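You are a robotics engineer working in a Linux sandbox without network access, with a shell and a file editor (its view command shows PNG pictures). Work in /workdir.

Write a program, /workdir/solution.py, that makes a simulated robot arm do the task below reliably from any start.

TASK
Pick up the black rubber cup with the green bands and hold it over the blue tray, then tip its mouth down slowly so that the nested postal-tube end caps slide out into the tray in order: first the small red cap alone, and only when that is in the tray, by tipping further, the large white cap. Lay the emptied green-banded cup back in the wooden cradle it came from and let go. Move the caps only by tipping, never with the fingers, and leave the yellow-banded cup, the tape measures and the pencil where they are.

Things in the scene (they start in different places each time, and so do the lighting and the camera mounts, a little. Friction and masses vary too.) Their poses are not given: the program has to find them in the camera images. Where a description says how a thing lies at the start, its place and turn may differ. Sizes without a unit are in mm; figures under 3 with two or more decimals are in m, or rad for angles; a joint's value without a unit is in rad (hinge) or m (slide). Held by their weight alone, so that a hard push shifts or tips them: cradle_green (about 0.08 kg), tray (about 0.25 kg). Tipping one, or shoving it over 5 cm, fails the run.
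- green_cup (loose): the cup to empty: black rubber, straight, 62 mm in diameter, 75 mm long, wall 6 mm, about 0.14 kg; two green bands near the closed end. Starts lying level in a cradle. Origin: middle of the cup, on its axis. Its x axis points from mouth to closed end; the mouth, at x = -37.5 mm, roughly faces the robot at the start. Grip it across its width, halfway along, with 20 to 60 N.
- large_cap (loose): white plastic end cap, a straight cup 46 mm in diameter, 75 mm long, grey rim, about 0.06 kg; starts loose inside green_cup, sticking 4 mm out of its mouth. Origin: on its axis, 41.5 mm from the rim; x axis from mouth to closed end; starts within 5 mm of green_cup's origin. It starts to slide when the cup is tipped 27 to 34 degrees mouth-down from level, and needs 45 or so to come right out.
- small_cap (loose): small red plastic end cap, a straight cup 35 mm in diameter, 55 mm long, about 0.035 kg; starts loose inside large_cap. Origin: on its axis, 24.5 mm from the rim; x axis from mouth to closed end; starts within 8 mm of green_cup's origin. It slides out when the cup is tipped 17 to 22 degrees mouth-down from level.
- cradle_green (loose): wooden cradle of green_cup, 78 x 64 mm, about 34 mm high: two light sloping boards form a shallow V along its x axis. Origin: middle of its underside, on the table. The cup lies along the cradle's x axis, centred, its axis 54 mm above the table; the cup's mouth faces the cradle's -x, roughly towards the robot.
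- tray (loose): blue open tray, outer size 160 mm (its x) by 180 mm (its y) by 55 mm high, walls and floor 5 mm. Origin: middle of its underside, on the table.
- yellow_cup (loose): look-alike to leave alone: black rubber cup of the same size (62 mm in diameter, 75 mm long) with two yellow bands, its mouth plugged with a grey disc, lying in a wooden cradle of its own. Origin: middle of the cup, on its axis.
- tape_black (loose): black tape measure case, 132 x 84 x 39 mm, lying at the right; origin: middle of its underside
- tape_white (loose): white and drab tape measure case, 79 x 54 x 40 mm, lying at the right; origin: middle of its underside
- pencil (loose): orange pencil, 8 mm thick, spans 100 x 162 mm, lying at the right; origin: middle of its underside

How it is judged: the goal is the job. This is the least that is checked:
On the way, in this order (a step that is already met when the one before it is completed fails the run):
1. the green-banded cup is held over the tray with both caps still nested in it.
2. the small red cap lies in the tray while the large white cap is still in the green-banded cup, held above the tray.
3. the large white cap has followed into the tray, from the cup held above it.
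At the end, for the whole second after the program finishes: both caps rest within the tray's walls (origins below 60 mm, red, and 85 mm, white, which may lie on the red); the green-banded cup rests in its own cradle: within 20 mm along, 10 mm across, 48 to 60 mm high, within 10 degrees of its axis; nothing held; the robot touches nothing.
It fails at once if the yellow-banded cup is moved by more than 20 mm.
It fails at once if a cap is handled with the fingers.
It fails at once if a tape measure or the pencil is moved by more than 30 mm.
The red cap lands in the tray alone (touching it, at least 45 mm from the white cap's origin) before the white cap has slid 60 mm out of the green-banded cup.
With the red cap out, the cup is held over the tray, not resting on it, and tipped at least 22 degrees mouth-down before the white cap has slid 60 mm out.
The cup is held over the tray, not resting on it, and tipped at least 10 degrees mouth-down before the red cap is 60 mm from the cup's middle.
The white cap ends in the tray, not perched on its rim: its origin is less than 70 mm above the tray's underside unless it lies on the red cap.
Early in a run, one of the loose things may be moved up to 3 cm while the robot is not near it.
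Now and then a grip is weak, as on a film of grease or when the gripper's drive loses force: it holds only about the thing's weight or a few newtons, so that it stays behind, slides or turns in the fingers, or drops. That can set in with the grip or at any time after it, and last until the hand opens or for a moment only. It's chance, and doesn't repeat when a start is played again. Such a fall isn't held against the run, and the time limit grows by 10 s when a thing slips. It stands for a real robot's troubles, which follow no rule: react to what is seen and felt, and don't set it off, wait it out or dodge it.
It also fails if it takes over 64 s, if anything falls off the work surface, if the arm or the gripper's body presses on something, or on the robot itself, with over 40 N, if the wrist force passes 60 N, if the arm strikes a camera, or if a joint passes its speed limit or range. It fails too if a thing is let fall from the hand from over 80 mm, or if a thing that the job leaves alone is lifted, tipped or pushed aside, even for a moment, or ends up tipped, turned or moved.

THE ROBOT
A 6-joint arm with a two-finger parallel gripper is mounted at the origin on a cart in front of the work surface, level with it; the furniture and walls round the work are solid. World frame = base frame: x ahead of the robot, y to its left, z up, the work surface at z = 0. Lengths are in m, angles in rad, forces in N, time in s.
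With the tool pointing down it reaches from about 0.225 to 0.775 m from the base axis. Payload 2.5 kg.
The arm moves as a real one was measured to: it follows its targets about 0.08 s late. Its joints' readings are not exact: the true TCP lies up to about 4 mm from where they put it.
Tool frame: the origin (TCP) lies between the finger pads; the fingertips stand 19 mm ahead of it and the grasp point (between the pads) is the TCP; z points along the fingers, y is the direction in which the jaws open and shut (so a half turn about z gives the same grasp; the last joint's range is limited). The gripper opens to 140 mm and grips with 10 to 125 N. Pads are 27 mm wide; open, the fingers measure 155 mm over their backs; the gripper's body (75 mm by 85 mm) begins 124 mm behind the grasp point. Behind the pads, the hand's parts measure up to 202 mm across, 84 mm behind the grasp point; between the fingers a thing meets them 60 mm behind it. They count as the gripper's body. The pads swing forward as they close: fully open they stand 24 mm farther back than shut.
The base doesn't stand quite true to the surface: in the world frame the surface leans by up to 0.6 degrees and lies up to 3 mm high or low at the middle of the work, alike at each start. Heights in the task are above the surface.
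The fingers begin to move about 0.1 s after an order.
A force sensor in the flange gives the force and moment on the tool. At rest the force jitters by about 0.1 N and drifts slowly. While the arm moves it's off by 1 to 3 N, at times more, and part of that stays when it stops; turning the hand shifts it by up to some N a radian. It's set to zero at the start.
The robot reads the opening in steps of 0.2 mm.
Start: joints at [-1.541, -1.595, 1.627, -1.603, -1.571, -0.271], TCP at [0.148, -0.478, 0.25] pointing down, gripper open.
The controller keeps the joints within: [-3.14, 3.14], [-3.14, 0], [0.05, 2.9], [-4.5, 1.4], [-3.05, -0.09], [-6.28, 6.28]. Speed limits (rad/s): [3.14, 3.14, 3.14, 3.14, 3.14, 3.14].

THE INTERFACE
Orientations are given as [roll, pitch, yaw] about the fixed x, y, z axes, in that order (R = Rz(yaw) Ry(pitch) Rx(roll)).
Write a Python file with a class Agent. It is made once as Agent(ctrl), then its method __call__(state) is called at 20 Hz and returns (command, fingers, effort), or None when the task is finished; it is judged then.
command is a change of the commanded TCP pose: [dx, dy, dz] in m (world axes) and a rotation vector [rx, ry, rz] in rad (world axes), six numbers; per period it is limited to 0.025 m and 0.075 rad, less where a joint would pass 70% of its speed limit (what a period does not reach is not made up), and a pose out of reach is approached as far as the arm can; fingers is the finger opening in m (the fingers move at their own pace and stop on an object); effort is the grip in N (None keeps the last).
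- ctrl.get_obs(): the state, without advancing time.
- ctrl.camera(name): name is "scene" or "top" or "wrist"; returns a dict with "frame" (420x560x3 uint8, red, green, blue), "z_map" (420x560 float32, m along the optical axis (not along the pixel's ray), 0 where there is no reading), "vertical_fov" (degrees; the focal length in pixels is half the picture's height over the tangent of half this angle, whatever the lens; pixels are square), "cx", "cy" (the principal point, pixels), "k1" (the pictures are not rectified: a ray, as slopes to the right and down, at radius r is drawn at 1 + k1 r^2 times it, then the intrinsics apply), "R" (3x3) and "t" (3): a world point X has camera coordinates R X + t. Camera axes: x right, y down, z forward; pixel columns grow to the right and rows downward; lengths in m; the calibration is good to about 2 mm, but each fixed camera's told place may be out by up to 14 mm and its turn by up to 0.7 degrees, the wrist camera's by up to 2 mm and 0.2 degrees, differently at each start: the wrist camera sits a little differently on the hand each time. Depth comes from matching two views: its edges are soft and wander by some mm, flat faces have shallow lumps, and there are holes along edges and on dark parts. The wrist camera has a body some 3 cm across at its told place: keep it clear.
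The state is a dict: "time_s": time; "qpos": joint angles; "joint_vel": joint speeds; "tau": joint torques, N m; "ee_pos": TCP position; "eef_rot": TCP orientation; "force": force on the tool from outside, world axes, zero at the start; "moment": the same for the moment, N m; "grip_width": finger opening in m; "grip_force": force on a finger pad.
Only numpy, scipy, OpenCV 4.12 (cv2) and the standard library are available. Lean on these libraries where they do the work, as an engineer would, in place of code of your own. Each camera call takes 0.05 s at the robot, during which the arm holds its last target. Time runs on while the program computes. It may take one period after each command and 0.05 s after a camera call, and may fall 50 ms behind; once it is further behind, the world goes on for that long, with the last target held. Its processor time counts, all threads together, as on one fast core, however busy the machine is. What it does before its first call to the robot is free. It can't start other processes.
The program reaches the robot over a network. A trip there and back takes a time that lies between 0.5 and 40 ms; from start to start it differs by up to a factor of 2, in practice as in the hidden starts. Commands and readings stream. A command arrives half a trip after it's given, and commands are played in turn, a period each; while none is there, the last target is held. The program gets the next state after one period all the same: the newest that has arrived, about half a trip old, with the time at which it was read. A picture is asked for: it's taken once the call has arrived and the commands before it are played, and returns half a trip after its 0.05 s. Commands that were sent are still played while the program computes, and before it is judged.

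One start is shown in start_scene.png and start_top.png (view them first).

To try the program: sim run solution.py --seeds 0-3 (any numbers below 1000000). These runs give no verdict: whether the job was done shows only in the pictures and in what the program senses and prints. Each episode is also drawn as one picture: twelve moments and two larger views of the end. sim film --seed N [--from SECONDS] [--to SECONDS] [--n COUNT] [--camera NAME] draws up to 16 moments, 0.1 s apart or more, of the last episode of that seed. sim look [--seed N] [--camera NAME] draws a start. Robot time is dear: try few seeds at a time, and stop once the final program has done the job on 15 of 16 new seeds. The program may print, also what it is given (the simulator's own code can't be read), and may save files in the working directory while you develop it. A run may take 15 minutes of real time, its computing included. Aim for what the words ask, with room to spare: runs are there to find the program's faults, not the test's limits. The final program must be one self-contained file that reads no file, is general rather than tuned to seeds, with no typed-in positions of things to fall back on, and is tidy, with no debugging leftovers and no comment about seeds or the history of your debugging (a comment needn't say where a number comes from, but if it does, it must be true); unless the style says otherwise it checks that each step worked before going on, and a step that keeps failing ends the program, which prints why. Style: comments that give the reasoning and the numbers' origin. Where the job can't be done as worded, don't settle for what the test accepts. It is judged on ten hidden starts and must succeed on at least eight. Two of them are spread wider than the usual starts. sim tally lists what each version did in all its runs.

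View /workdir/start_scene.png

View /workdir/start_top.png

```bash
cd /workdir; ls -la; sim --help; sim run --help; sim film --help; sim look --help; nproc; python3 -c "import numpy, scipy, cv2; print(numpy.__version__, scipy.__version__)"; python3 -c "import matplotlib"
```

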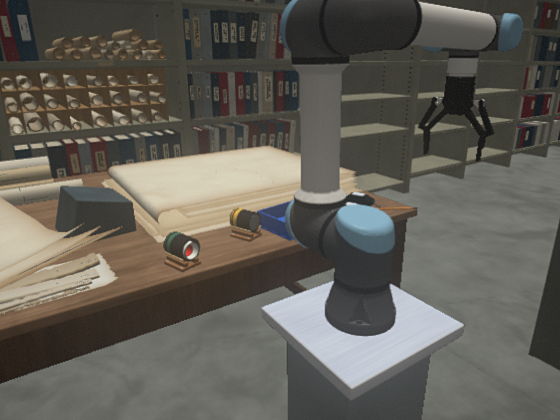

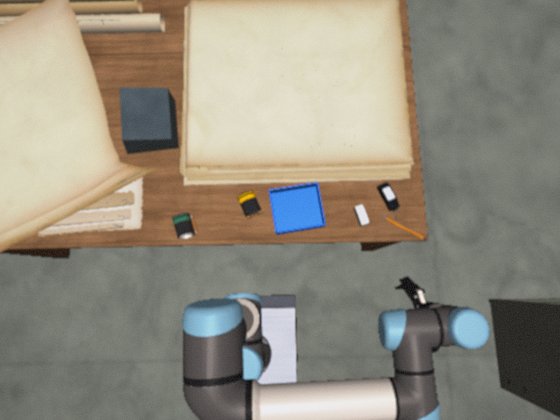

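```text
total 704
drwxr-xr-x  3 agent agent   4096 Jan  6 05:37 .
drwxr-xr-x 23 root  root    4096 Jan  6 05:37 ..
drwxr-xr-x  2 agent agent   4096 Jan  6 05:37 pics
-rw-r--r--  1 agent agent 340900 Jan  1  1970 start_scene.png
-rw-r--r--  1 agent agent 363059 Jan  1  1970 start_top.png
usage: sim [-h] {run,look,film,tally} ...

positional arguments:
  {run,look,film,tally}

options:
  -h, --help            show this help message and exit
usage: sim run [-h] [--seeds SEEDS] [--film] program

positional arguments:
  program

options:
  -h, --help     show this help message and exit
  --seeds SEEDS
  --film
usage: sim film [-h] [--seed SEED] [--from START] [--to STOP] [--n N]
                [--camera CAMERA]

options:
  -h, --help       show this help message and exit
  --seed SEED
  --from START
  --to STOP
  --n N
  --camera CAMERA
usage: sim look [-h] [--seed SEED] [--camera CAMERA]

options:
  -h, --help       show this help message and exit
  --seed SEED
  --camera CAMERA
4
2.3.5 1.16.1
Traceback (most recent call last):
  File "<string>", line 1, in <module>
    import matplotlib
ModuleNotFoundError: No module named 'matplotlib'
```

```bash
cd /workdir; ls pics; for s in 1 2 3 4 5 6; do sim look --seed $s --camera top; done; sim look --seed 1 --camera wrist; sim tally; ls pics
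```

```text
picture: /workdir/pics/look_1.png
picture: /workdir/pics/look_2.png
picture: /workdir/pics/look_3.png
picture: /workdir/pics/look_4.png
picture: /workdir/pics/look_5.png
picture: /workdir/pics/look_6.png
picture: /workdir/pics/look_7.png
no runs yet
look_1.png
look_2.png
look_3.png
look_4.png
look_5.png
look_6.png
look_7.png
```

```bash
cd /workdir; python3 -c "
import cv2,numpy as np
im=[cv2.imread(f'pics/look_{i}.png') for i in range(1,7)]
print(im[0].shape)
cv2.imwrite('pics/m.png',np.vstack([np.hstack(im[:3]),np.hstack(im[3:])]))"
```

View /workdir/pics/m.png

View /workdir/pics/look_7.png

```text
(420, 560, 3)
```

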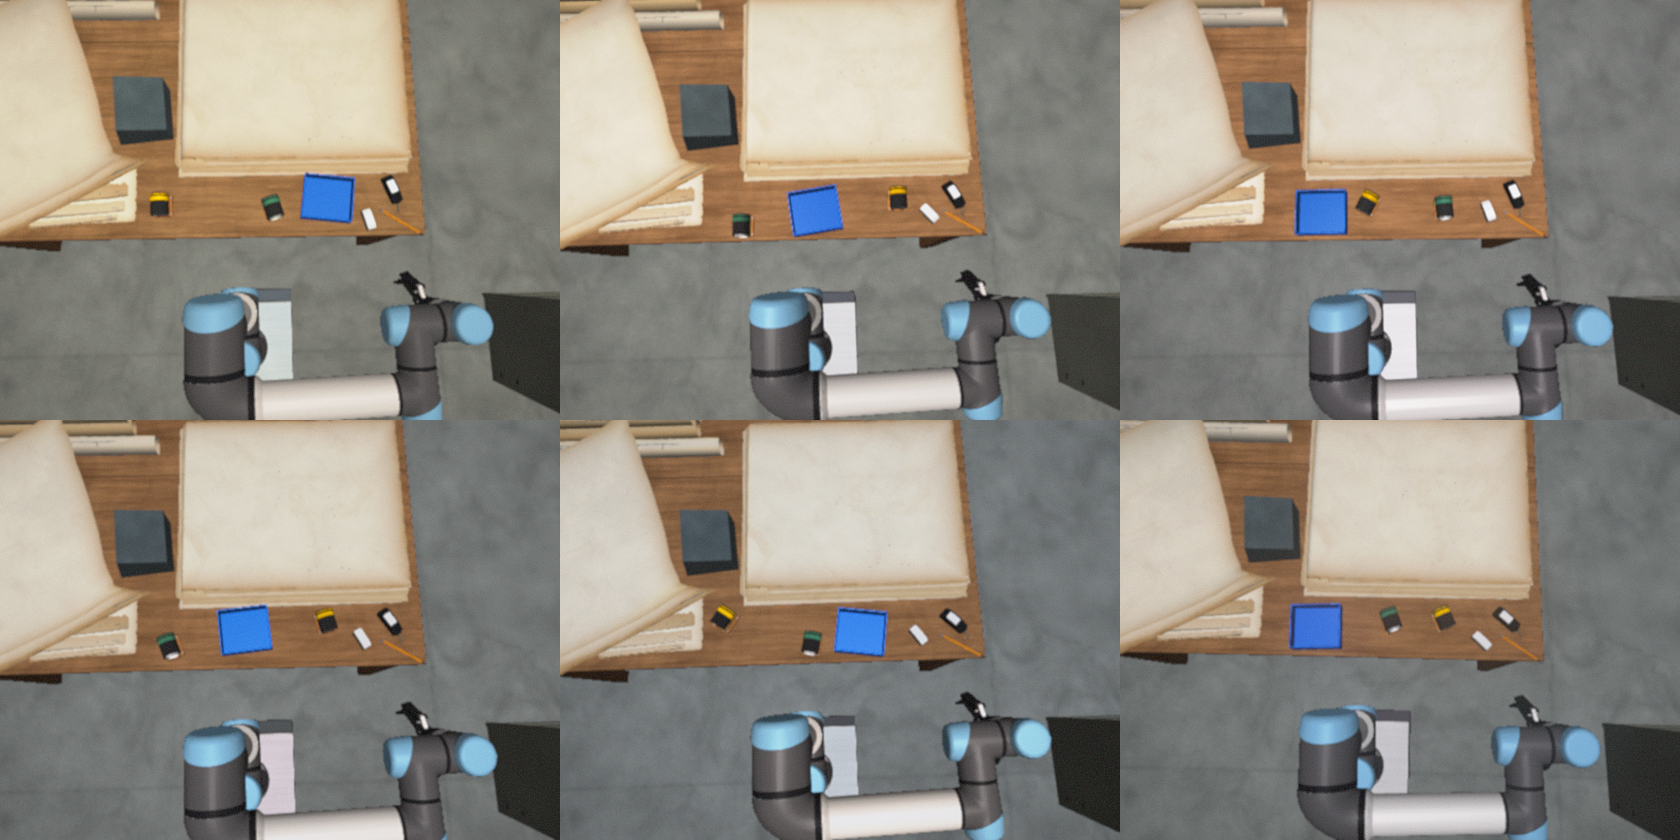

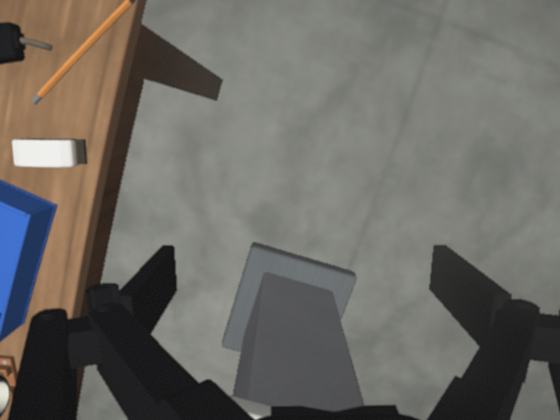

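```bash
cd /workdir; mkdir -p d; cat > p0.py <<'E'
import numpy as np,pickle,time
from scipy.spatial.transform import Rotation as Ro
class Agent:
    def __init__(s,c): s.c=c
    def __call__(s,st):
        np.set_printoptions(precision=4,suppress=True)
        print(st)
        d={n:s.c.camera(n) for n in('top','scene','wrist')}
        for n,c in d.items(): print(n,c['vertical_fov'],c['cx'],c['cy'],c['k1'],-np.array(c['R']).T@c['t'],c['R'])
        R=Ro.from_euler('xyz',st['eef_rot']).as_matrix();c=d['wrist']
        print(R,R.T@(-np.array(c['R']).T@c['t']-st['ee_pos']),R.T@np.array(c['R']).T)
        pickle.dump((st,d),open('d/p0.pkl','wb'))
E
sim run p0.py --seeds 1; ls d pics
```

```text
seed 1: ran (1.46 s)
  peaks (forces smoothed over 0.04 s; joint_speed as a share of its limit): {'wrist_N': 0.02, 'joint_speed': 0.0}
  printed:
    {'time_s': 0.0, 'qpos': array([-1.5413, -1.5945,  1.6272, -1.6035, -1.5708, -0.2713]), 'joint_vel': array([-0.0004,  0.0005, -0.0019,  0.0005,  0.0026,  0.0016]), 'tau': array([  0.2424, -22.9692, -23.6598,  -2.6778,   0.0665,   0.0494]), 'ee_pos': array([ 0.1481, -0.4776,  0.2502]), 'eef_rot': array([ 3.1416, -0.    , -1.27  ]), 'force': array([0., 0., 0.]), 'moment': array([0.0078, 0.0052, 0.0029]), 'grip_force': 0.0, 'grip_width': 0.14007}
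    top 58.378516751699166 281.48937218535184 208.94269698131598 0.009305203655633927 [ 0.2455 -0.1039  1.3453] [[-0.0188 -0.9998  0.0059]
     [-0.9865  0.0176 -0.1625]
     [ 0.1624 -0.0088 -0.9867]]
    scene 53.10625831222084 285.1933588906086 204.8962768837035 -0.020974841321229076 [-0.5344  0.5767  0.511 ] [[-0.5484 -0.8362 -0.001 ]
     [-0.2902  0.1915 -0.9376]
     [ 0.7843 -0.5139 -0.3477]]
    wrist 56.62470992688964 279.72392115031363 213.63899756077424 -0.08238665205191442 [ 0.1851 -0.5468  0.4558] [[-0.9546 -0.298   0.0001]
     [-0.29    0.929   0.2299]
     [-0.0686  0.2194 -0.9732]]
    [[ 0.2963 -0.9551 -0.    ]
     [-0.9551 -0.2963 -0.    ]
     [ 0.      0.     -1.    ]] [ 0.0771 -0.0148 -0.2056] [[ 0.0018 -0.9732 -0.2299]
     [ 1.      0.0018  0.0005]
     [-0.0001 -0.2299  0.9732]]
1 run
d:
p0.pkl

pics:
look_1.png
look_2.png
look_3.png
look_4.png
look_5.png
look_6.png
look_7.png
m.png
```

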